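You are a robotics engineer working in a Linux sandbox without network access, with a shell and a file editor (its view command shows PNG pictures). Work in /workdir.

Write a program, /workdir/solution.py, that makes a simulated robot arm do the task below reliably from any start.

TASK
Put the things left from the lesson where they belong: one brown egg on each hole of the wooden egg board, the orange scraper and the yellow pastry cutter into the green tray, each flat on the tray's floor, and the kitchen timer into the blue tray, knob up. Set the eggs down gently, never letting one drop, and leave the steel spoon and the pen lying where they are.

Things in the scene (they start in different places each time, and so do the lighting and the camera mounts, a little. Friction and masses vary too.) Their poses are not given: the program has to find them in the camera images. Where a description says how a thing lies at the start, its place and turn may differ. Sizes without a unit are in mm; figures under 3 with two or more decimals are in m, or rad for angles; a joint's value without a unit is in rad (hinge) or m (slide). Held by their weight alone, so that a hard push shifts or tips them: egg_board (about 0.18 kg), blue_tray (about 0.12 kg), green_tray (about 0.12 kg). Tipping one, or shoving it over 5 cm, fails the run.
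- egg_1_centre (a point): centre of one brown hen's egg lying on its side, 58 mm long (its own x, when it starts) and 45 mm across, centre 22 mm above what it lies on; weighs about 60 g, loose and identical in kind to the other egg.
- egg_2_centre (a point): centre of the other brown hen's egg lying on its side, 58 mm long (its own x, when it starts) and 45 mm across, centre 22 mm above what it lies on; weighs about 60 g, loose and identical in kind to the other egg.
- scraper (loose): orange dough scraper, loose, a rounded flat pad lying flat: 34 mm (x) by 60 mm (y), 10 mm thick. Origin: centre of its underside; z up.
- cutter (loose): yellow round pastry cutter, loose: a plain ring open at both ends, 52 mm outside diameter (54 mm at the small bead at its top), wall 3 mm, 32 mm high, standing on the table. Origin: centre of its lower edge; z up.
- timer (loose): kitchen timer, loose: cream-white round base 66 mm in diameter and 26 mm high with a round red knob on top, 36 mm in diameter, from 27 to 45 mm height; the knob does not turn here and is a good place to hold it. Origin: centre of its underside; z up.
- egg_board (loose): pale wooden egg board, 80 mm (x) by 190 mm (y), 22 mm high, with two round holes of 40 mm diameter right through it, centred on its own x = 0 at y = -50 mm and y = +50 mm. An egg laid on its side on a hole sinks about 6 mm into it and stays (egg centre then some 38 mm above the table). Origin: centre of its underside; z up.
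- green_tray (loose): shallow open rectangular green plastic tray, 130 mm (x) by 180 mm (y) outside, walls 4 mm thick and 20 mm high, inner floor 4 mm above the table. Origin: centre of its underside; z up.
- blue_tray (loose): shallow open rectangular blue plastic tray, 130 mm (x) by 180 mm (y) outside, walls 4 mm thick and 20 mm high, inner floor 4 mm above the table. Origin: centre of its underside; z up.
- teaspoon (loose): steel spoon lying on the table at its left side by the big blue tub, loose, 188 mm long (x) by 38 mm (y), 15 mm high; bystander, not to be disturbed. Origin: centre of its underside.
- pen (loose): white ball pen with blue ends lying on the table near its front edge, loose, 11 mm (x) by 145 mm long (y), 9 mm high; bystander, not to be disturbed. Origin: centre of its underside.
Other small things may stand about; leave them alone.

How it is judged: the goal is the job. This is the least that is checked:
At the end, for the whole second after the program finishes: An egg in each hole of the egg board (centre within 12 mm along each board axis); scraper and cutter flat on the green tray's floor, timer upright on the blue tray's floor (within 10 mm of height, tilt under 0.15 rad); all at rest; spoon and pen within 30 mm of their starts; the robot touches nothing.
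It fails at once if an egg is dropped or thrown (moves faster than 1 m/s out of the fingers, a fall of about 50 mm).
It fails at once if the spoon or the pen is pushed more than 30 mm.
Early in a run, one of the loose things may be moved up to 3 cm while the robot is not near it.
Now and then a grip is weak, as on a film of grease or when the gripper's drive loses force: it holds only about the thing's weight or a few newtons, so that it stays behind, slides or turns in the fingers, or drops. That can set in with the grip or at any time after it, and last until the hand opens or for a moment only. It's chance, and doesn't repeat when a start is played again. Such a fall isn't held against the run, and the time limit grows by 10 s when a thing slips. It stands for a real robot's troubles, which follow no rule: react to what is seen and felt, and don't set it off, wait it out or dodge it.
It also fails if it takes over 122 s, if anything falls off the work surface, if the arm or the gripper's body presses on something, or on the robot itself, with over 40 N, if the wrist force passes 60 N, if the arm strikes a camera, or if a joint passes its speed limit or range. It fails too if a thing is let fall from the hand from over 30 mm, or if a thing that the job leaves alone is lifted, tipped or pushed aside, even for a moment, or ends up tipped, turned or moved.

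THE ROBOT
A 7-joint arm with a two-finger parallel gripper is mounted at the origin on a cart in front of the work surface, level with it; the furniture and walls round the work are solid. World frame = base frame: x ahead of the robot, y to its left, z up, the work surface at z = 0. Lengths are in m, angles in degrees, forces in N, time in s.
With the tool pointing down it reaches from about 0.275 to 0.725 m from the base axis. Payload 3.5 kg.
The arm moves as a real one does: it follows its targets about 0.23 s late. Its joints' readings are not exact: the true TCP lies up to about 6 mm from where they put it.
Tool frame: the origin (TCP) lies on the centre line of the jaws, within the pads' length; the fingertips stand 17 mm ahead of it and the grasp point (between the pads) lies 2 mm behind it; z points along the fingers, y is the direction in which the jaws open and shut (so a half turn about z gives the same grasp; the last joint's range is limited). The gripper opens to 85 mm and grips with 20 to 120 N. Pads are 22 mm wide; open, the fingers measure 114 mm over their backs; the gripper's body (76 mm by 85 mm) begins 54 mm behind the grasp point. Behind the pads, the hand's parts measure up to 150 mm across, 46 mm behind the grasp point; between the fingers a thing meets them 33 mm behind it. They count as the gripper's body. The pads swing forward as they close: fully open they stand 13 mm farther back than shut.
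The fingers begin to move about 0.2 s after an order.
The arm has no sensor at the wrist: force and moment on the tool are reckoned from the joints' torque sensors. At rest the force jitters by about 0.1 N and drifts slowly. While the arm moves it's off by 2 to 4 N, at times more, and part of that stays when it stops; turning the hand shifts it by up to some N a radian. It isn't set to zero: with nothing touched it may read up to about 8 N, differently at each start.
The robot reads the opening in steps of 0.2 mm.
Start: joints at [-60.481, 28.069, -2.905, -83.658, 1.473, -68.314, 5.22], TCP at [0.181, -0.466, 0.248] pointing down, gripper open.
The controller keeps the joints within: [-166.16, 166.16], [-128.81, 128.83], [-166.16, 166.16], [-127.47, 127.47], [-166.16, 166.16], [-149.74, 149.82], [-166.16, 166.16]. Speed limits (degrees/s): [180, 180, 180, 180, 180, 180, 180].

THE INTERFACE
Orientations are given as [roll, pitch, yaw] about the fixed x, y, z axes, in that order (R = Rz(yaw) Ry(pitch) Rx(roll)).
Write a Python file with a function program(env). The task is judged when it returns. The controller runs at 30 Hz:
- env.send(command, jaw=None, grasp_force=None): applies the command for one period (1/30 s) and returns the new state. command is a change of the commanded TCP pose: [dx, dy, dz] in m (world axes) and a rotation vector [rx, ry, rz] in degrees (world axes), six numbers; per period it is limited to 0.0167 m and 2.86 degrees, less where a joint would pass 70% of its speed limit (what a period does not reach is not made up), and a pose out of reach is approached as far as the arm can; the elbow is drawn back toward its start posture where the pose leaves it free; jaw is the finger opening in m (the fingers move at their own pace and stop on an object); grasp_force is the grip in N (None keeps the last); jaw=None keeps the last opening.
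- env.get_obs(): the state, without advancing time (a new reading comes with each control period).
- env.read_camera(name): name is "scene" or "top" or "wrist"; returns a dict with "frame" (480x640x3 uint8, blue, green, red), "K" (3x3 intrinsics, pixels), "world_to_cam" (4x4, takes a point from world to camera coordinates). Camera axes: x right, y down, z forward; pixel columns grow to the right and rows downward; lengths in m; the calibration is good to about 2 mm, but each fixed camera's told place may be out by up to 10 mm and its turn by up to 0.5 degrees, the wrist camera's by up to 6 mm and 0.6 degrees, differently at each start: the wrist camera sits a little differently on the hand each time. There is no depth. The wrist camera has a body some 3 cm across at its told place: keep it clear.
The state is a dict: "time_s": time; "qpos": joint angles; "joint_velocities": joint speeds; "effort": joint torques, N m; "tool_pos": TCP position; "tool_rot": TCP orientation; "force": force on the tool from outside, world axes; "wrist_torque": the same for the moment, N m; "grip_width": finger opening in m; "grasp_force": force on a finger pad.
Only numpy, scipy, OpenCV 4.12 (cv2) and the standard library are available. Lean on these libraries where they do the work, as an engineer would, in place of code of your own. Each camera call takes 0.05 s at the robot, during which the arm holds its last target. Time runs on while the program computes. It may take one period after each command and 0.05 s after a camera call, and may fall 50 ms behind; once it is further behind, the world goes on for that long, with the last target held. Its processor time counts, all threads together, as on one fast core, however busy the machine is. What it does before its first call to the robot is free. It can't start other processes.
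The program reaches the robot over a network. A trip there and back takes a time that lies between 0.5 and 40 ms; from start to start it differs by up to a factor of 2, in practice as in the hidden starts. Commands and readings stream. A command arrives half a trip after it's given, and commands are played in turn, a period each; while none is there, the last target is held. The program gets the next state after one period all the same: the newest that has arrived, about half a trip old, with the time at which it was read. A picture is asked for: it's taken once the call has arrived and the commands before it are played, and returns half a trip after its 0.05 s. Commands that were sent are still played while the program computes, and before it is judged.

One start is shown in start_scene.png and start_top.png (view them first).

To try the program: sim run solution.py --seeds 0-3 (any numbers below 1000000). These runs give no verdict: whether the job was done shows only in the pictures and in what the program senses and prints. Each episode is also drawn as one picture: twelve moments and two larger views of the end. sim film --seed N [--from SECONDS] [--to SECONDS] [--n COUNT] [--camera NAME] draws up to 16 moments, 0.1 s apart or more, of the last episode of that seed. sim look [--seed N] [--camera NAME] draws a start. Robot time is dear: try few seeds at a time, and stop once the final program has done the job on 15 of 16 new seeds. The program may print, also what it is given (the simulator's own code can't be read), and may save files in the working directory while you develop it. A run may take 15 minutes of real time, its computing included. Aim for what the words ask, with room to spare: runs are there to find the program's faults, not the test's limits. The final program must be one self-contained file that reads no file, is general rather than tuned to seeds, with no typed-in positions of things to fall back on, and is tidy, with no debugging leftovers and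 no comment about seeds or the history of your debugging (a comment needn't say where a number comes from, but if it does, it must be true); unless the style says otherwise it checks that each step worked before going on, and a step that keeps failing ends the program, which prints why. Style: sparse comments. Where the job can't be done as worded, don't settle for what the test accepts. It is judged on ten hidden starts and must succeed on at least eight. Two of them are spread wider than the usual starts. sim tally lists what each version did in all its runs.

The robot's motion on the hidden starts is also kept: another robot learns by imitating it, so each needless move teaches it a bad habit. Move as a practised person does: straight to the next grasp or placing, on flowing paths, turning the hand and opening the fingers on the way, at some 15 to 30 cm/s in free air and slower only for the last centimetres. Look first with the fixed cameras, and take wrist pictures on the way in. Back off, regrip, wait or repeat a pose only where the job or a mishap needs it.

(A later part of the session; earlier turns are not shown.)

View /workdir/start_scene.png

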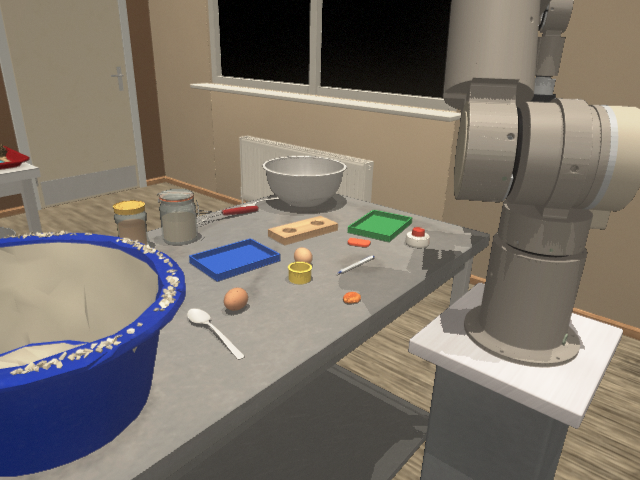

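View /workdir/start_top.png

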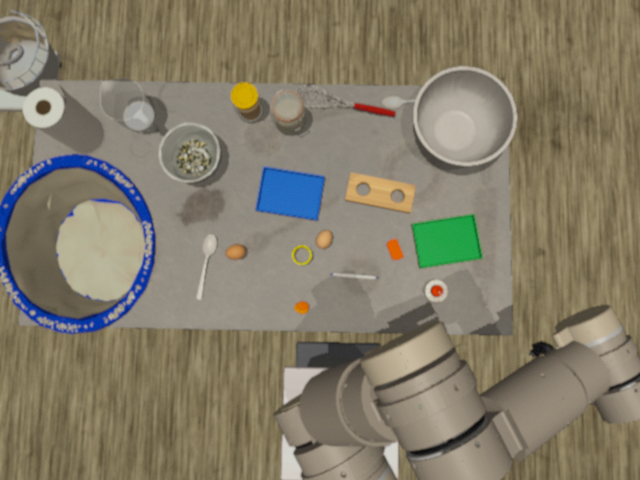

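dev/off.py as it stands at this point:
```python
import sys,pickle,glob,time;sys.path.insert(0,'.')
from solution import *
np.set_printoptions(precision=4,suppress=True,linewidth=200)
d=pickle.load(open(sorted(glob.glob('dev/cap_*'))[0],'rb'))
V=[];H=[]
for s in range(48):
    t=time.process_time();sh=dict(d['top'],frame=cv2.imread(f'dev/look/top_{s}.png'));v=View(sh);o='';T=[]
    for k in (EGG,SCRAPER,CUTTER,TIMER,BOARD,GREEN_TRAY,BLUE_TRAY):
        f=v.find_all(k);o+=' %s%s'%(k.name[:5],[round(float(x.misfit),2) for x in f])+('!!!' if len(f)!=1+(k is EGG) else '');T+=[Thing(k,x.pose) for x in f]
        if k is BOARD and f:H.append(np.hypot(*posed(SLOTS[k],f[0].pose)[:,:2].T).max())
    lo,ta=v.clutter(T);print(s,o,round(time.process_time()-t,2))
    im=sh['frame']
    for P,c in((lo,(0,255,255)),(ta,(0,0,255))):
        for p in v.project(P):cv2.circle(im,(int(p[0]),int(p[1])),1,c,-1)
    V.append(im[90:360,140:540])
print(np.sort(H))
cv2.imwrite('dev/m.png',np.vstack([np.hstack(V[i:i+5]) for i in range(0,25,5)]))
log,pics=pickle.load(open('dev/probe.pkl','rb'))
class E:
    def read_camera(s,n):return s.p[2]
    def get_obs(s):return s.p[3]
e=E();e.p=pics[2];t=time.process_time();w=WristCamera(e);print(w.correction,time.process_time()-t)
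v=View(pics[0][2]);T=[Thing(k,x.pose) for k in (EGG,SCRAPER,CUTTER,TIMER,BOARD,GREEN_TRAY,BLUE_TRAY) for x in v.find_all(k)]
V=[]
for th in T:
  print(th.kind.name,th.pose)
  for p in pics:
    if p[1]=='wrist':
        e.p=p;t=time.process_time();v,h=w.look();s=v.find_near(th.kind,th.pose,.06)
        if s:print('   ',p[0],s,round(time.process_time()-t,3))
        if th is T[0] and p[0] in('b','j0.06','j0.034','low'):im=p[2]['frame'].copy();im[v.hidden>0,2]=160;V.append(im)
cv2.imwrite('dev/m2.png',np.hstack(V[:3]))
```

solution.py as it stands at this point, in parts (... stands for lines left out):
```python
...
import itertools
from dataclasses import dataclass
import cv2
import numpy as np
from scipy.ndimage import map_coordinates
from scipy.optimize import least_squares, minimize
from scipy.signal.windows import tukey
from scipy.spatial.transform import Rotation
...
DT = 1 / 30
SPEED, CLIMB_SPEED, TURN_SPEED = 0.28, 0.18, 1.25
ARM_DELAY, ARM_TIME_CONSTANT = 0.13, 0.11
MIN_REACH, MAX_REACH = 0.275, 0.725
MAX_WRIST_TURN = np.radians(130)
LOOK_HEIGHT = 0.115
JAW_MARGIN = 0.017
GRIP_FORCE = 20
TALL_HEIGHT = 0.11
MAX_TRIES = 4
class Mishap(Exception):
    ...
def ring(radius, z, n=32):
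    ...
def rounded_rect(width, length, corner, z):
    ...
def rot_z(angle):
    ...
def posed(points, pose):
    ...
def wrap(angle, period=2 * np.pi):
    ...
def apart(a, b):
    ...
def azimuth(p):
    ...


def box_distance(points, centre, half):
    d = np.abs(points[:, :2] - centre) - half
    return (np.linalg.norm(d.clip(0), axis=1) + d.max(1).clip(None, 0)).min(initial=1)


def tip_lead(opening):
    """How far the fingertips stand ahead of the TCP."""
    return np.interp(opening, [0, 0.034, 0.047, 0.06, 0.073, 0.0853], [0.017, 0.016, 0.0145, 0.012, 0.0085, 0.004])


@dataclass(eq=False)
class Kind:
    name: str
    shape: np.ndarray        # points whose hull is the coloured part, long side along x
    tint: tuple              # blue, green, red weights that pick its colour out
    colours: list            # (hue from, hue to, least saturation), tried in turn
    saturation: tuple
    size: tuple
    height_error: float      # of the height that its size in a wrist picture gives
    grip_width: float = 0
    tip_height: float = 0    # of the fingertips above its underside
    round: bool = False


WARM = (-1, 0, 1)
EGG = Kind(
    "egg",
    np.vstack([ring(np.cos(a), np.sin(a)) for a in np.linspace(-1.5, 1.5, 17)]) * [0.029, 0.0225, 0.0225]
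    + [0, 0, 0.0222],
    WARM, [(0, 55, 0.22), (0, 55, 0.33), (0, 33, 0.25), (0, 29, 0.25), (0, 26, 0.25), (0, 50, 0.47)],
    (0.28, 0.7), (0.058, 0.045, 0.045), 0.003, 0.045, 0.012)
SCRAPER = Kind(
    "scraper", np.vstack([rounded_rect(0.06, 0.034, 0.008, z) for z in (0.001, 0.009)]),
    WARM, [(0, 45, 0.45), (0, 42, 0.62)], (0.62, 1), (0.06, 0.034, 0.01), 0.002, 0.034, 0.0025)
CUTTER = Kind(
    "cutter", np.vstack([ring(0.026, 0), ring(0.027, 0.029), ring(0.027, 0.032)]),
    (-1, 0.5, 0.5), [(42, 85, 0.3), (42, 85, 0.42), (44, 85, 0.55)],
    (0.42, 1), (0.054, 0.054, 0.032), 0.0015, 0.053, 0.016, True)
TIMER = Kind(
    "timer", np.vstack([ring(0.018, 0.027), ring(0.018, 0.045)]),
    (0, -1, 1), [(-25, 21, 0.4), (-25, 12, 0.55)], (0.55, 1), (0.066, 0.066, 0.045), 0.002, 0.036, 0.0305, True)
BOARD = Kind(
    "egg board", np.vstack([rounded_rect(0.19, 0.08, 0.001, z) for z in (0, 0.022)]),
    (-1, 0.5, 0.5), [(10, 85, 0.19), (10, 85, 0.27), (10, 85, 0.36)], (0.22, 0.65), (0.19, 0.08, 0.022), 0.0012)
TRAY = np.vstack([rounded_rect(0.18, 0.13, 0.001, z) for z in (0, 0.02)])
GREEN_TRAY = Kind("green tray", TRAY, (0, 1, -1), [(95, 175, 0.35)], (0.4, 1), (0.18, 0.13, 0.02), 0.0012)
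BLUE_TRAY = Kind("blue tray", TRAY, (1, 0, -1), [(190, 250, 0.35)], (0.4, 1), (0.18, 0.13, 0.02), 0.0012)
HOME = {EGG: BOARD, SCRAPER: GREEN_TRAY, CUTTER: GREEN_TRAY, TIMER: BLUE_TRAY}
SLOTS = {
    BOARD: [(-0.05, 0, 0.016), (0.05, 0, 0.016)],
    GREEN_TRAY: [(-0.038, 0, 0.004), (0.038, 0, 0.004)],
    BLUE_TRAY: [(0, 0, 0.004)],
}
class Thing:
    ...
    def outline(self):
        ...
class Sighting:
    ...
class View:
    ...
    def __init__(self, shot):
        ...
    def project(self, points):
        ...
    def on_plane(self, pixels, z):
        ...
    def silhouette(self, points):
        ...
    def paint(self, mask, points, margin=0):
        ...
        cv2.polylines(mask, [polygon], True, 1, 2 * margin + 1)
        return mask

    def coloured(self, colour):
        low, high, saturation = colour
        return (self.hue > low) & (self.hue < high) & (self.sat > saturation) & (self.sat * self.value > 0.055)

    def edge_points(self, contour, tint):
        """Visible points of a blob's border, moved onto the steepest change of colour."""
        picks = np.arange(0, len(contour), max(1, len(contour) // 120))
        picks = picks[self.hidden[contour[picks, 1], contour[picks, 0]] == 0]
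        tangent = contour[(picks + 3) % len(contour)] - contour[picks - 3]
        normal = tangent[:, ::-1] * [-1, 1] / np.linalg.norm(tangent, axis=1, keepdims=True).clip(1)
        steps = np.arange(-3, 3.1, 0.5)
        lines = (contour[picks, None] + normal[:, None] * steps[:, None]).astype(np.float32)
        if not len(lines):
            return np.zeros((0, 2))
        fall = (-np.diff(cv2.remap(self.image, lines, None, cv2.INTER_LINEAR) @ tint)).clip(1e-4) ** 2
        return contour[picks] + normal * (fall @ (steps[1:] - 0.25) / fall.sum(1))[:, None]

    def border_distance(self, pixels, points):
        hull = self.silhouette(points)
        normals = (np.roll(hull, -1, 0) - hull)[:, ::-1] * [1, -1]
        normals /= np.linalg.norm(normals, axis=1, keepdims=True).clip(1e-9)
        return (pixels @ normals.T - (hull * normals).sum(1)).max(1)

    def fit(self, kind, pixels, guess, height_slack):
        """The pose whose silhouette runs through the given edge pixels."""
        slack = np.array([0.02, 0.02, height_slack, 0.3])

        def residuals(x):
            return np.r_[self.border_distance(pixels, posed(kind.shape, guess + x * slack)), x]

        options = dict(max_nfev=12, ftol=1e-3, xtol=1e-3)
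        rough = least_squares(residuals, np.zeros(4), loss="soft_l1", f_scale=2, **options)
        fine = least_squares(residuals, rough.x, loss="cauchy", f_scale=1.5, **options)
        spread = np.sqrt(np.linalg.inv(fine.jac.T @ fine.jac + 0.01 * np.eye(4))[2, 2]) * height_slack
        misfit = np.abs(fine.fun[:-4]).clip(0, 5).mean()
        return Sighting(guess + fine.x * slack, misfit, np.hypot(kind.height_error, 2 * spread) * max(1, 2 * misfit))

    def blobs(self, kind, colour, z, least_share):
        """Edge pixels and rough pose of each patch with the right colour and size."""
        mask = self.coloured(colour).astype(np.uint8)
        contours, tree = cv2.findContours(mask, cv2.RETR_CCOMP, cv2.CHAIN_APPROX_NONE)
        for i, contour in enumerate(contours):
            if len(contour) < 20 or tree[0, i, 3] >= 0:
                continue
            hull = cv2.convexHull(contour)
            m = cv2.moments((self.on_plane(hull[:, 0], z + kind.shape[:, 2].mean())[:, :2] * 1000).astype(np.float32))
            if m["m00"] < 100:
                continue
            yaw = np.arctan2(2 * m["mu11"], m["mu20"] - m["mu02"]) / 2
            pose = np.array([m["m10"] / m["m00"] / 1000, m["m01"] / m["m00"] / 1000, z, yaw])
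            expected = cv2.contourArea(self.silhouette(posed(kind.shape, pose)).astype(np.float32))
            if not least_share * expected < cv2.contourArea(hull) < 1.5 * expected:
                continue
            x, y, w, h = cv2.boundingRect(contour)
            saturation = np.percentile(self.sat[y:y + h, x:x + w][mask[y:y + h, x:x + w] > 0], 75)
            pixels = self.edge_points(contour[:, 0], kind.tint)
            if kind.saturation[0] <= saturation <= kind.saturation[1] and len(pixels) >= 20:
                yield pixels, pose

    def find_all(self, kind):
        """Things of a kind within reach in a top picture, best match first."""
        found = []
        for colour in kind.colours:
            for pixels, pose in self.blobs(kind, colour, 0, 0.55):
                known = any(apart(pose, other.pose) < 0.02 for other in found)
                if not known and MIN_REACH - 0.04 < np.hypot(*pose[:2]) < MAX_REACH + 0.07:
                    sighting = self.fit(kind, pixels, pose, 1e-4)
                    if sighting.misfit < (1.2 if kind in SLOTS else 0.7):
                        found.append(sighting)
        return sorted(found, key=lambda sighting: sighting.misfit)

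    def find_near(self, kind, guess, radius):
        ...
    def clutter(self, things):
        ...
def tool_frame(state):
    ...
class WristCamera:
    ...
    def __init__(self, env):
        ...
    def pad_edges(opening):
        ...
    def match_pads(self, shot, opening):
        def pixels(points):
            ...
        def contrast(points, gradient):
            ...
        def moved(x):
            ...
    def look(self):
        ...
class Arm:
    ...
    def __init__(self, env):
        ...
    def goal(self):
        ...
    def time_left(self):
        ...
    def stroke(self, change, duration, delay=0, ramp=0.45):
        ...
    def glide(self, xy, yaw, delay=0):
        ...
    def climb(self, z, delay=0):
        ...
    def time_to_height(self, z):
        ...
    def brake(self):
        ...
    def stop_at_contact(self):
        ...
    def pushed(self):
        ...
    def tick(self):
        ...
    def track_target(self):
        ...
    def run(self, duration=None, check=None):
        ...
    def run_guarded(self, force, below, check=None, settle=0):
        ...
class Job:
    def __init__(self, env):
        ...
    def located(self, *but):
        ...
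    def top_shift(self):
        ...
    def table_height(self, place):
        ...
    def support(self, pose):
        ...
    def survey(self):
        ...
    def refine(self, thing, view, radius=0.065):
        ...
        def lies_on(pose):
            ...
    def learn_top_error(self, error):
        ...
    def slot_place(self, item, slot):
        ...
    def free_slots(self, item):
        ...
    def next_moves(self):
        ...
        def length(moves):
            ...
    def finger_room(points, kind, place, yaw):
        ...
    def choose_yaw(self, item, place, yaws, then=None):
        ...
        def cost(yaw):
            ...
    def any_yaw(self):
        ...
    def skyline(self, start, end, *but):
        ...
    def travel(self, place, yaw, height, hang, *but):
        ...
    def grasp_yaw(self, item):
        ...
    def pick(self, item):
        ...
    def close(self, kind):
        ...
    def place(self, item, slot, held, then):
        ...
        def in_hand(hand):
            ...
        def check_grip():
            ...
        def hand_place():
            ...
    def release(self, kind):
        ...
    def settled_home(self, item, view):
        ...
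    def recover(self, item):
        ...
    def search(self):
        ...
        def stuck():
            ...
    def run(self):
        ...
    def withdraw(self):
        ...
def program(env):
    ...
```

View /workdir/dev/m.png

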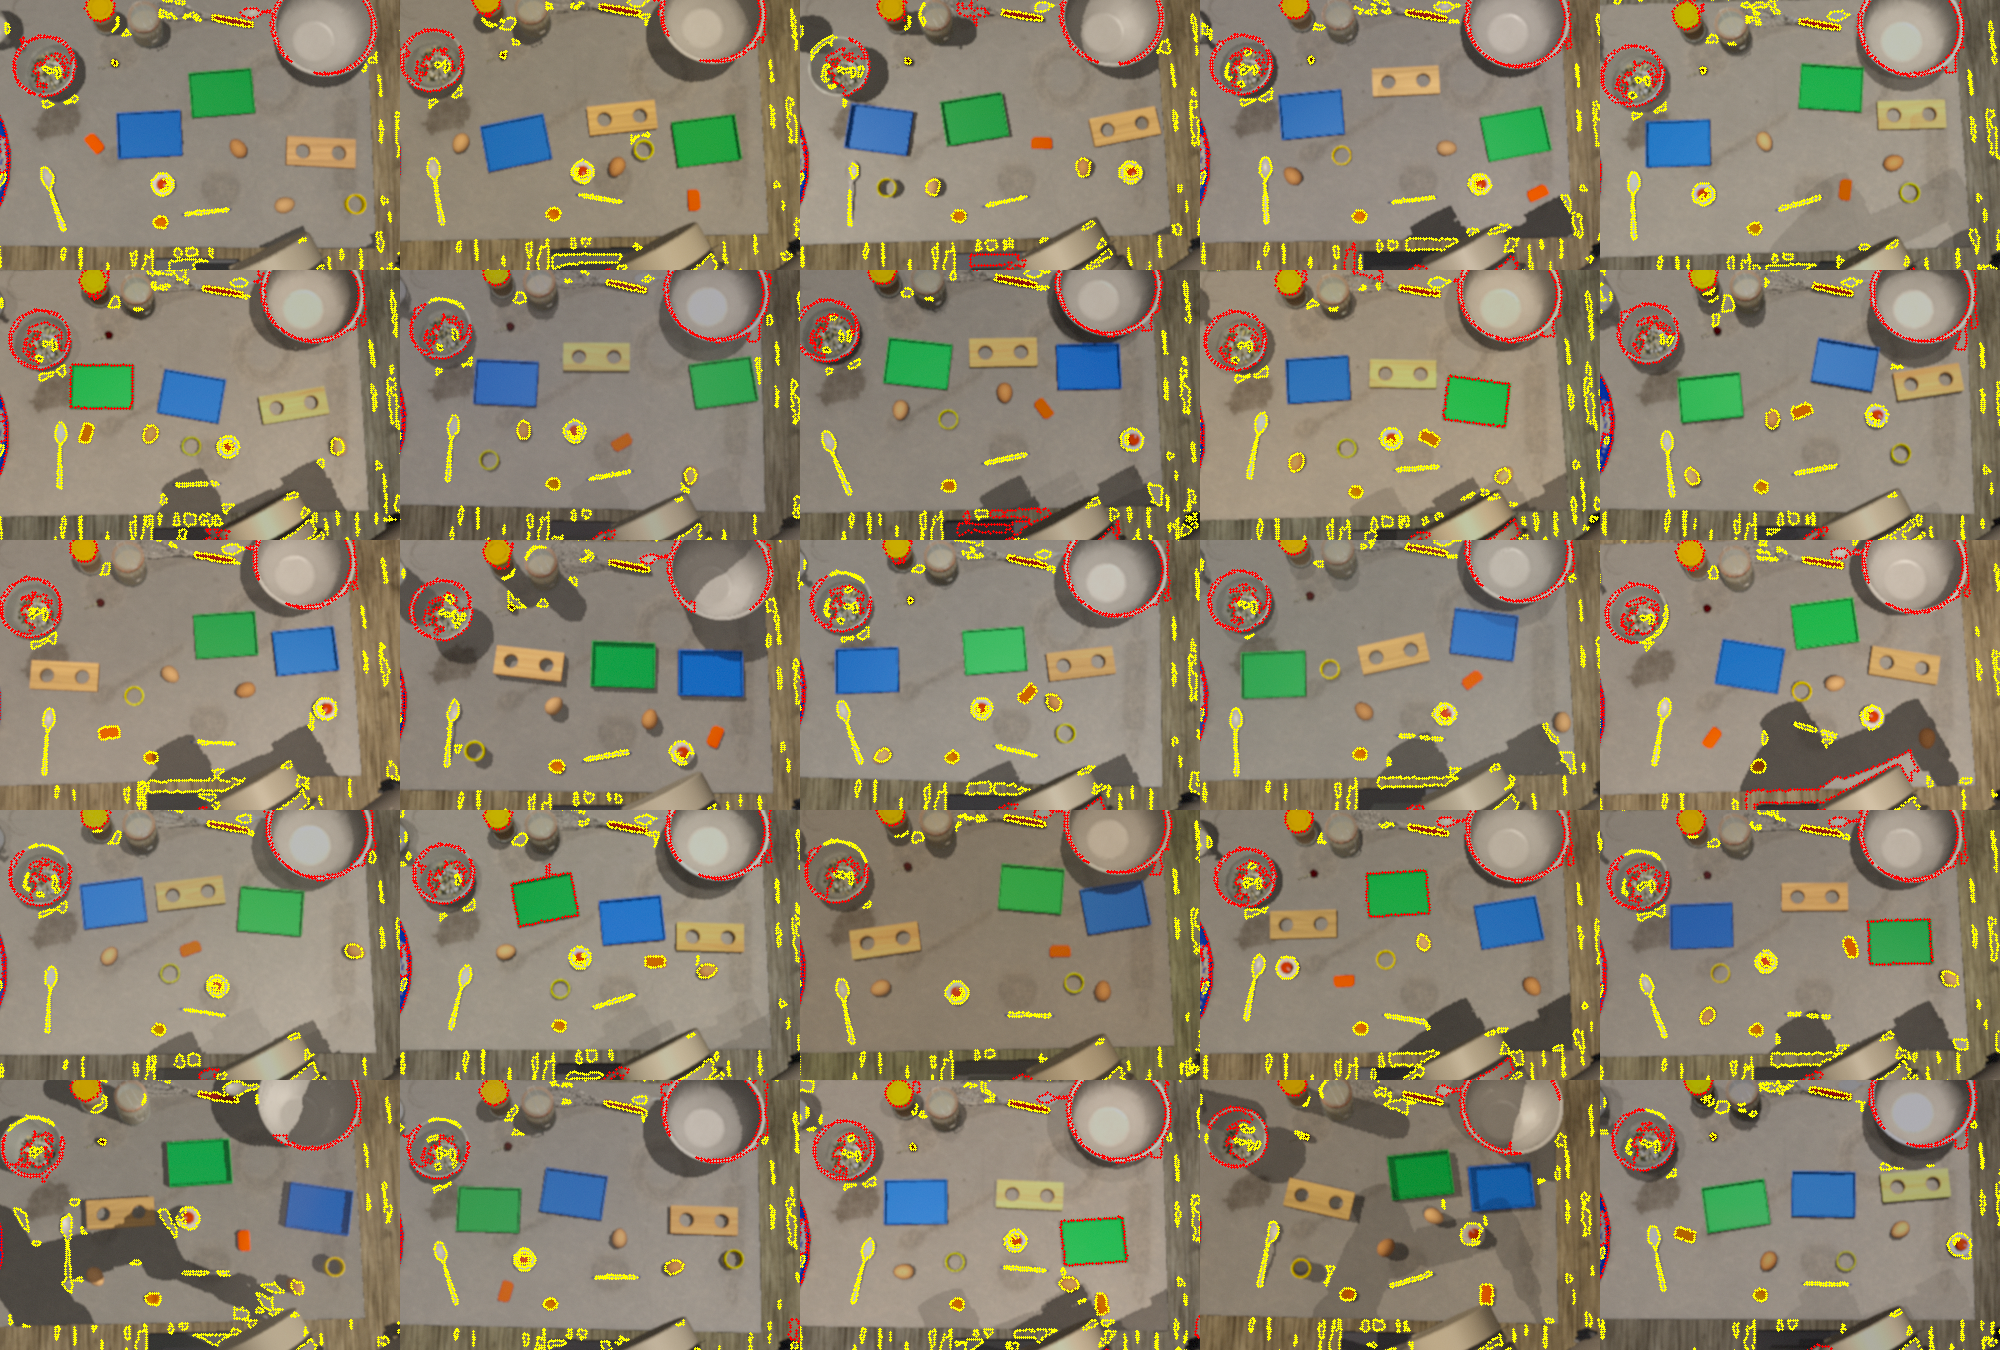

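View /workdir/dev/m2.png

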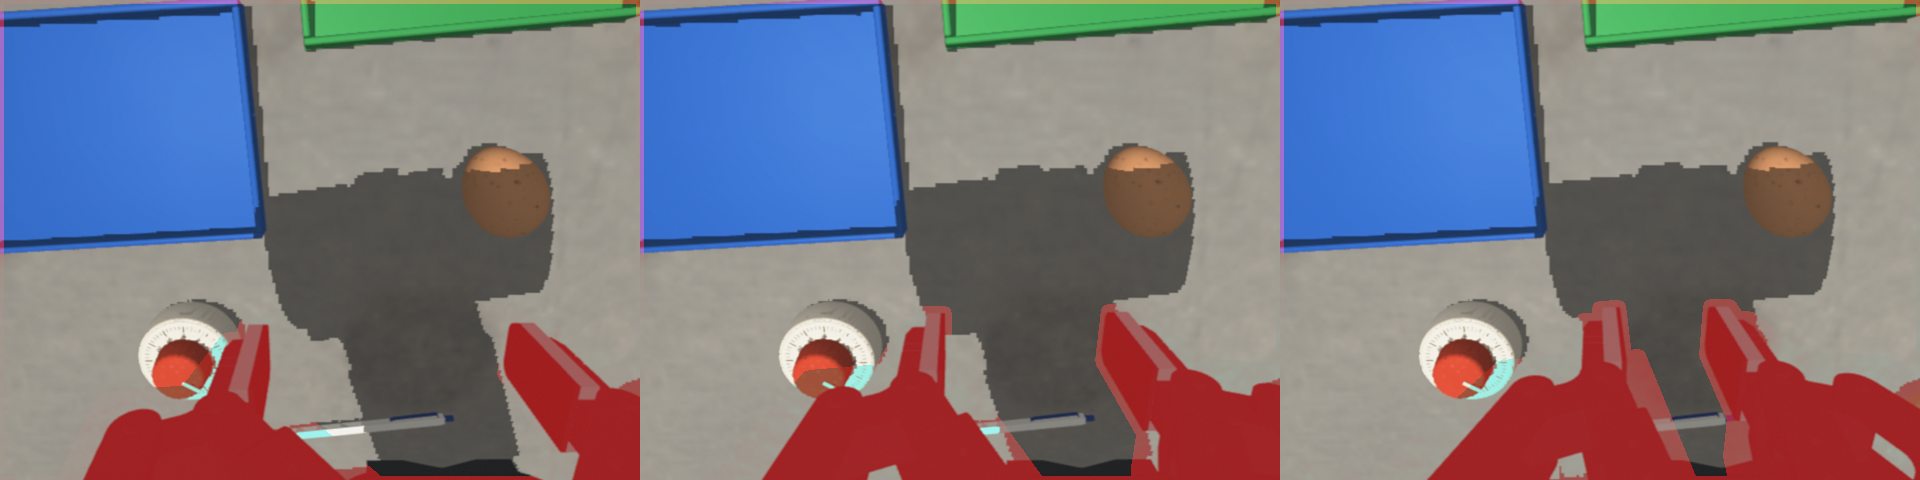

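```bash
cd /workdir; python3 - <<'E'
s=open('solution.py').read()
s=s.replace("""        picks = picks[self.hidden[contour[picks, 1], contour[picks, 0]] == 0]
""","""        picks = picks[self.hidden[contour[picks, 1], contour[picks, 0]] == 0]
        if convex:
            picks = picks[hull_distance(contour[picks], cv2.convexHull(contour)[:, 0].astype(float)) > -1.5]
""").replace("def edge_points(self, contour, tint):","def edge_points(self, contour, tint, convex):").replace("contour[:, 0], kind.tint)","contour[:, 0], kind.tint, kind not in SLOTS)")
a=s.index("    def border_distance");b=s.index("    def fit(")
s=s[:a]+s[b:]
s=s.replace("self.border_distance(pixels, posed(kind.shape, guess + x * slack))","hull_distance(pixels, self.silhouette(posed(kind.shape, guess + x * slack)))")
s=s.replace("def tip_lead","""def hull_distance(points, hull):
    normals = (np.roll(hull, -1, 0) - hull)[:, ::-1] * [1, -1]
    normals /= np.linalg.norm(normals, axis=1, keepdims=True).clip(1e-9)
    return (points @ normals.T - (hull * normals).sum(1)).max(1)


def tip_lead""")
s=s.replace("misfit = np.abs(fine.fun[:-4]).clip(0, 5).mean()","swell = np.clip(np.median(fine.fun[:-4]), -0.3, 1)\n        misfit = np.abs(fine.fun[:-4] - swell).clip(0, 5).mean()")
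s=s.replace("len(pixels) >= 20","len(pixels) >= 14").replace("(1.2 if kind in SLOTS else 0.7)","(1.8 if kind in SLOTS else 2)").replace("0.003, 0.045, 0.012","0.012, 0.045, 0.012")
s=s.replace("        return Sighting(guess + fine.x * slack, misfit,","        self.swell=np.median(fine.fun[:-4])\n        return Sighting(guess + fine.x * slack, misfit,")
open('solution.py','w').write(s)
E
sed -i 's/^print(np.sort(H))/print(np.sort(H)[-6:],np.argsort(H)[-6:])/; s/;T+=\[Thing/+" %.1f"%v.swell;T+=[Thing/' dev/off.py; OMP_NUM_THREADS=1 OPENBLAS_NUM_THREADS=1 python3 dev/off.py | grep -v ' mv '
```

```text
0  egg[0.23, 0.3, 1.62, 1.66]!!! -1.3 scrap[0.22] -0.4 cutte[0.3] -0.3 timer[0.88] -1.0 egg b[0.07] -0.5 green[0.44] -0.8 blue [0.24] -0.4 0.14
1  egg[0.2, 0.25] -0.5 scrap[0.22] -0.4 cutte[0.15] 0.1 timer[0.87, 1.0, 1.26]!!! -1.2 egg b[0.15] -0.5 green[0.31] -0.6 blue [0.12] -0.2 0.16
2  egg[0.43, 0.55] -0.7 scrap[0.34] -0.6 cutte[0.18] -0.3 timer[1.11] -1.0 egg b[0.16] 1.8 green[0.67] -1.0 blue [0.48] -0.8 0.13
3  egg[0.36, 0.38, 0.7]!!! -0.7 scrap[0.36] -0.6 cutte[0.2] -0.0 timer[1.2, 1.62]!!! -1.0 egg b[0.15] -0.3 green[0.55] -0.8 blue [0.41] -0.7 0.11
4  egg[0.21, 0.31, 0.93, 1.12]!!! -0.2 scrap[0.31] -0.5 cutte[0.3] -0.3 timer[0.87] -1.1 egg b[0.09] -0.2 green[0.64] -0.9 blue [0.23] -0.5 0.08
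5  egg[0.42, 0.56, 0.96]!!! -0.6 scrap[0.62] -0.9 cutte[0.12] 0.1 timer[]!!! 0.1 egg b[0.28] -0.5 green[1.07] -1.2 blue [0.71] -1.0 0.09
6  egg[0.46, 0.55, 0.89, 1.62]!!! -0.1 scrap[0.22] -0.4 cutte[0.28] -0.2 timer[0.87] -1.2 egg b[0.14] -0.4 green[0.83] -1.2 blue [0.64] -0.9 0.11
7  egg[0.22, 0.27] -0.6 scrap[0.32] -0.5 cutte[0.19] 0.1 timer[1.74] 1.0 egg b[0.21] -0.1 green[0.24] -0.4 blue [0.32] -0.4 0.09
8  egg[0.41, 0.43, 0.93]!!! -0.4 scrap[0.51] -0.7 cutte[0.15] 0.0 timer[]!!! 0.0 egg b[0.15] -0.4 green[0.93] -1.2 blue [0.56] -0.8 0.08
9  egg[0.47, 0.49, 0.89]!!! -0.3 scrap[0.43] -0.6 cutte[0.3] -0.4 timer[]!!! -0.4 egg b[0.19] -0.3 green[0.71] -1.0 blue [0.49] -0.7 0.08
10  egg[0.4, 0.49] -0.7 scrap[0.46] -0.7 cutte[0.21] -0.1 timer[1.82] 2.4 egg b[0.16] -0.3 green[0.84] -1.1 blue [0.74] -1.0 0.1
11  egg[0.25, 0.26] -1.4 scrap[0.18, 1.32]!!! -0.3 cutte[0.23] -0.1 timer[0.77] -1.0 egg b[0.09] 0.1 green[0.21] -0.4 blue [0.15] -0.2 0.11
12  egg[0.57, 0.57, 0.87]!!! -0.3 scrap[0.52] -0.7 cutte[0.21] -0.2 timer[1.58] 0.4 egg b[0.32] -0.5 green[0.76] -1.0 blue [0.69] -0.9 0.13
13  egg[0.22, 0.33, 0.77, 1.64]!!! -0.4 scrap[0.19] -0.4 cutte[0.25] -0.1 timer[1.07] -0.9 egg b[0.15] -0.3 green[0.35] -0.5 blue [0.17] -0.2 0.14
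14  egg[0.19, 0.2, 1.52]!!! -0.2 scrap[0.24] -0.4 cutte[0.17] 0.2 timer[0.91] -0.9 egg b[0.17] 1.1 green[0.38] -0.6 blue [0.16] -0.4 0.13
15  egg[0.29, 0.41, 0.97]!!! -0.1 scrap[0.24] -0.5 cutte[0.18] 0.3 timer[0.75] -0.9 egg b[0.29] -0.4 green[0.43] -0.6 blue [0.35] -0.6 0.07
16  egg[0.34, 0.48, 0.93]!!! -0.5 scrap[0.53] -0.8 cutte[0.12] 3.0 timer[]!!! 3.0 egg b[0.19] -0.5 green[1.09] -1.3 blue [0.63] -0.9 0.07
17  egg[0.28, 0.34] -0.5 scrap[0.3] -0.5 cutte[0.26] -0.0 timer[0.86] -1.1 egg b[0.1] 0.1 green[0.34] -0.3 blue [0.21] -0.2 0.09
18  egg[0.4, 0.44] -0.8 scrap[0.32] -0.5 cutte[0.17] -0.1 timer[]!!! -0.1 egg b[0.36] -0.2 green[0.97] -1.2 blue [0.61] -0.9 0.13
19  egg[0.48, 0.51, 0.63]!!! -0.1 scrap[0.48] -0.7 cutte[0.22] -0.2 timer[1.26] 0.1 egg b[0.29] -0.6 green[0.95] -1.2 blue [0.76] -1.0 0.11
20  egg[0.23, 0.49, 0.73]!!! 1.1 scrap[0.22] -0.5 cutte[0.35] -0.4 timer[0.8] -1.1 egg b[0.12] 0.0 green[0.28] -0.5 blue [0.36] -0.7 0.09
21  egg[0.53, 0.6, 1.46]!!! 0.3 scrap[0.32] -0.5 cutte[0.35] -0.5 timer[1.04, 1.9]!!! -1.1 egg b[0.24] -0.5 green[0.9] -1.1 blue [0.62] -0.8 0.13
22  egg[0.37, 0.53, 0.95, 1.3, 1.38]!!! -0.6 scrap[0.58] -0.8 cutte[0.14] 0.0 timer[]!!! 0.0 egg b[0.11] -0.4 green[0.96] -1.2 blue [0.61] -0.9 0.08
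23  egg[0.31, 0.32] -0.5 scrap[0.45] -0.4 cutte[0.17] -0.1 timer[0.87] -0.8 egg b[0.09] -1.4 green[0.43] -0.7 blue [0.38] -0.7 0.14
24  egg[0.24, 0.34, 0.94]!!! -0.3 scrap[0.44] -0.7 cutte[0.17] 0.2 timer[1.03] -0.9 egg b[0.1] -0.1 green[0.25] -0.5 blue [0.21] -0.3 0.08
25  egg[0.33, 0.39] -0.6 scrap[0.21] -0.4 cutte[0.11] 0.0 timer[0.98] 1.5 egg b[0.12] -0.1 green[0.76] -1.0 blue [0.18] -0.4 0.1
26  egg[0.43, 0.56] -0.7 scrap[0.44] -0.6 cutte[0.23] -0.1 timer[1.13] -1.1 egg b[0.14] -0.4 green[0.91] -1.2 blue [0.5] -0.7 0.1
27  egg[0.4, 0.47] -0.7 scrap[0.54] -0.7 cutte[0.27] -0.3 timer[1.68] 0.2 egg b[0.24] -0.5 green[0.99] -1.0 blue [0.76] -1.0 0.11
28  egg[0.25, 0.36] -0.5 scrap[0.29] -0.5 cutte[0.23] -0.3 timer[1.04] -1.1 egg b[0.12] 0.0 green[0.48] -0.7 blue [0.3] -0.5 0.11
29  egg[0.38, 0.45] -0.7 scrap[0.29] -0.5 cutte[0.24] -0.3 timer[1.13, 1.38]!!! 0.0 egg b[0.15] -0.4 green[0.77] -1.0 blue [0.46] -0.7 0.1
30  egg[0.44, 0.56, 1.6]!!! -0.2 scrap[0.35] -0.6 cutte[0.23] -0.4 timer[0.98] -1.0 egg b[0.13] -3.7 green[0.8] -1.0 blue [0.56] -0.8 0.12
31  egg[0.42, 0.49, 0.94]!!! -0.3 scrap[0.41] -0.6 cutte[0.18] 2.2 timer[1.04] -1.0 egg b[0.16] -0.5 green[0.86] -1.1 blue [0.53] -0.7 0.1
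32  egg[0.36, 0.45, 0.94]!!! -0.5 scrap[0.55] -0.8 cutte[0.18] -0.1 timer[]!!! -0.1 egg b[0.22] -0.5 green[1.06] -1.3 blue [0.7] -1.0 0.11
33  egg[0.34, 0.43, 0.93]!!! -0.3 scrap[0.41] -0.6 cutte[0.16] 0.0 timer[1.01, 1.99]!!! 1.1 egg b[0.12] -0.3 green[0.76] -1.0 blue [0.34] -0.6 0.11
34  egg[0.32, 0.46, 0.93]!!! -0.1 scrap[0.26] -0.5 cutte[0.26] -0.1 timer[]!!! -0.1 egg b[0.07] -0.1 green[0.39] -0.6 blue [0.18] -0.4 0.06
35  egg[0.43, 0.45] -0.7 scrap[0.23] -0.4 cutte[0.19] 0.2 timer[]!!! 0.2 egg b[0.22] -0.4 green[0.57] -0.8 blue [0.32] -0.5 0.08
36  egg[0.35, 0.37, 0.92]!!! -0.1 scrap[0.27] -0.5 cutte[0.22] -0.1 timer[0.98] -1.0 egg b[0.22] -0.5 green[0.95] -1.2 blue [0.42] -0.7 0.07
37  egg[0.43, 0.47, 0.95]!!! -0.3 scrap[0.5] -0.7 cutte[0.38] -0.6 timer[]!!! -0.6 egg b[0.19] -0.4 green[0.62] -0.9 blue [0.59] -0.9 0.07
38  egg[0.42, 0.53, 1.0]!!! -0.2 scrap[0.21] -0.5 cutte[0.26] 0.0 timer[0.78] -1.1 egg b[0.08] 0.0 green[0.58] -0.9 blue [0.29] -0.5 0.07
39  egg[0.27, 0.54, 0.95]!!! -0.3 scrap[0.45] -0.7 cutte[0.2] -0.1 timer[1.03] -1.2 egg b[0.07] -0.3 green[0.88] -1.2 blue [0.51] -0.7 0.07
40  egg[0.26, 0.34, 1.96]!!! -0.9 scrap[0.33] -0.6 cutte[0.28] -0.1 timer[0.92] -1.0 egg b[0.19] -0.1 green[0.56] -0.9 blue [0.27] -0.4 0.11
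41  egg[0.32, 0.44, 1.89]!!! -0.3 scrap[0.33] -0.6 cutte[0.42] -0.5 timer[1.0] -1.0 egg b[0.14] 4.9 green[0.54] -0.8 blue [0.36] -0.6 0.12
42  egg[0.36, 0.47] -0.8 scrap[0.17] -0.4 cutte[0.21] 0.1 timer[1.14] -1.3 egg b[0.15] -0.2 green[0.53] -0.8 blue [0.31] -0.6 0.07
43  egg[0.35, 0.4, 0.94, 1.29, 1.65]!!! -0.3 scrap[0.44] -0.7 cutte[0.23] -0.2 timer[]!!! -0.2 egg b[0.11] -0.3 green[0.59] -0.9 blue [0.6] -0.9 0.08
44  egg[0.26, 0.34, 1.67]!!! -1.1 scrap[0.21] -0.5 cutte[0.26] -0.4 timer[0.86] -1.0 egg b[0.13] -0.1 green[0.39] -0.6 blue [0.13] -0.3 0.12
45  egg[0.32, 0.33, 1.79]!!! -1.0 scrap[0.16] -0.3 cutte[0.27] -0.1 timer[0.93] -1.3 egg b[0.11] -2.2 green[0.46] -0.7 blue [0.33] -0.6 0.13
46  egg[0.25, 0.37, 1.32]!!! 2.5 scrap[0.85] -0.1 cutte[0.2] 0.1 timer[1.08] -0.9 egg b[0.15] -0.0 green[0.4] -0.7 blue [0.29] -0.6 0.09
47  egg[0.27, 0.34] -0.6 scrap[0.32] -0.6 cutte[0.2] 0.1 timer[1.03] -1.0 egg b[0.08] 0.2 green[0.25] -0.5 blue [0.2] -0.4 0.12
[0.7322 0.7339 0.7375 0.7498 0.752  0.7575] [36 47 34 28 24  9]
[[ 0.9999  0.0127  0.      0.0016]
 [-0.0127  0.9999  0.      0.0053]
 [ 0.      0.      1.     -0.0016]
 [ 0.      0.      0.      1.    ]] 0.034591902999999924
egg [ 0.5269 -0.0989 -0.      0.6297]
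    a Sighting(pose=array([ 0.5286, -0.1012, -0.0016,  0.675 ]), misfit=np.float64(0.5194841844861572), height_error=np.float64(0.01258181155019458)) 0.01
    b Sighting(pose=array([ 0.5342, -0.0895, -0.0038,  0.6126]), misfit=np.float64(0.5476514716561801), height_error=np.float64(0.013206521026181)) 0.008
    j0.06 Sighting(pose=array([ 0.5342, -0.0896, -0.0039,  0.6131]), misfit=np.float64(0.5461697471379013), height_error=np.float64(0.013170054265701631)) 0.009
    j0.034 Sighting(pose=array([ 0.5342, -0.0896, -0.0039,  0.6173]), misfit=np.float64(0.5533868202779643), height_error=np.float64(0.01334493376263348)) 0.009
    j0 Sighting(pose=array([ 0.5342, -0.0896, -0.0038,  0.6173]), misfit=np.float64(0.5540830269512984), height_error=np.float64(0.0133610900263241)) 0.009
egg [ 0.37   -0.224  -0.     -1.3026]
    a Sighting(pose=array([ 0.3659, -0.2251, -0.0095, -1.3308]), misfit=np.float64(0.41330185775693035), height_error=np.float64(0.012144698983676115)) 0.01
egg [ 0.5142 -0.3684 -0.     -1.6962]
egg [ 0.5317 -0.2524  0.     -0.0319]
scraper [ 0.5434  0.3038 -0.      0.7146]
cutter [ 0.3725 -0.4205 -0.     -1.3843]
    start Sighting(pose=array([ 0.3732, -0.4265,  0.0002,  0.6322]), misfit=np.float64(0.31402089108010095), height_error=np.float64(0.0021006736924797137)) 0.007
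    a Sighting(pose=array([ 0.3702, -0.4222, -0.0028,  0.6684]), misfit=np.float64(0.3507227129662352), height_error=np.float64(0.0022059168770110714)) 0.007
timer [ 0.4282  0.1096 -0.     -1.4471]
    j0.06 Sighting(pose=array([ 0.4125,  0.1166, -0.0228, -0.6117]), misfit=np.float64(0.6573474742436558), height_error=np.float64(0.005857356781800426)) 0.011
    j0.034 Sighting(pose=array([ 0.4127,  0.1164, -0.0224, -0.5784]), misfit=np.float64(0.5601580109200598), height_error=np.float64(0.003154492492031307)) 0.008
    j0 Sighting(pose=array([ 0.4124,  0.1167, -0.0231, -0.2247]), misfit=np.float64(0.6413005383767654), height_error=np.float64(0.0032984253232243364)) 0.009
    low Sighting(pose=array([ 0.4186,  0.1019, -0.0136,  1.0983]), misfit=np.float64(1.1529095085455203), height_error=np.float64(0.005104937579517713)) 0.01
    touch Sighting(pose=array([ 0.4172,  0.0995, -0.0146,  1.1008]), misfit=np.float64(1.0953320813919942), height_error=np.float64(0.005465840189466969)) 0.011
egg board [ 0.5176 -0.3309 -0.      1.5183]
    a Sighting(pose=array([ 0.5168, -0.3336,  0.0006,  1.5072]), misfit=np.float64(0.1096280344723472), height_error=np.float64(0.001361804439439045)) 0.009
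green tray [ 0.6877 -0.0546 -0.     -1.4895]
blue tray [ 0.5687  0.1492 -0.     -1.5197]
    b Sighting(pose=array([ 0.5698,  0.1476, -0.0003, -1.5265]), misfit=np.float64(0.09734905217647533), height_error=np.float64(0.0013322176638419577)) 0.008
    j0.06 Sighting(pose=array([ 0.5698,  0.1476, -0.0003, -1.5263]), misfit=np.float64(0.09277379208066924), height_error=np.float64(0.0013399641978748304)) 0.008
    j0.034 Sighting(pose=array([ 0.5698,  0.1476, -0.0003, -1.5263]), misfit=np.float64(0.1009502793240722), height_error=np.float64(0.001339951773980919)) 0.008
    j0 Sighting(pose=array([ 0.5698,  0.1476, -0.0003, -1.5261]), misfit=np.float64(0.09677117050230927), height_error=np.float64(0.0013399021893508284)) 0.008
```

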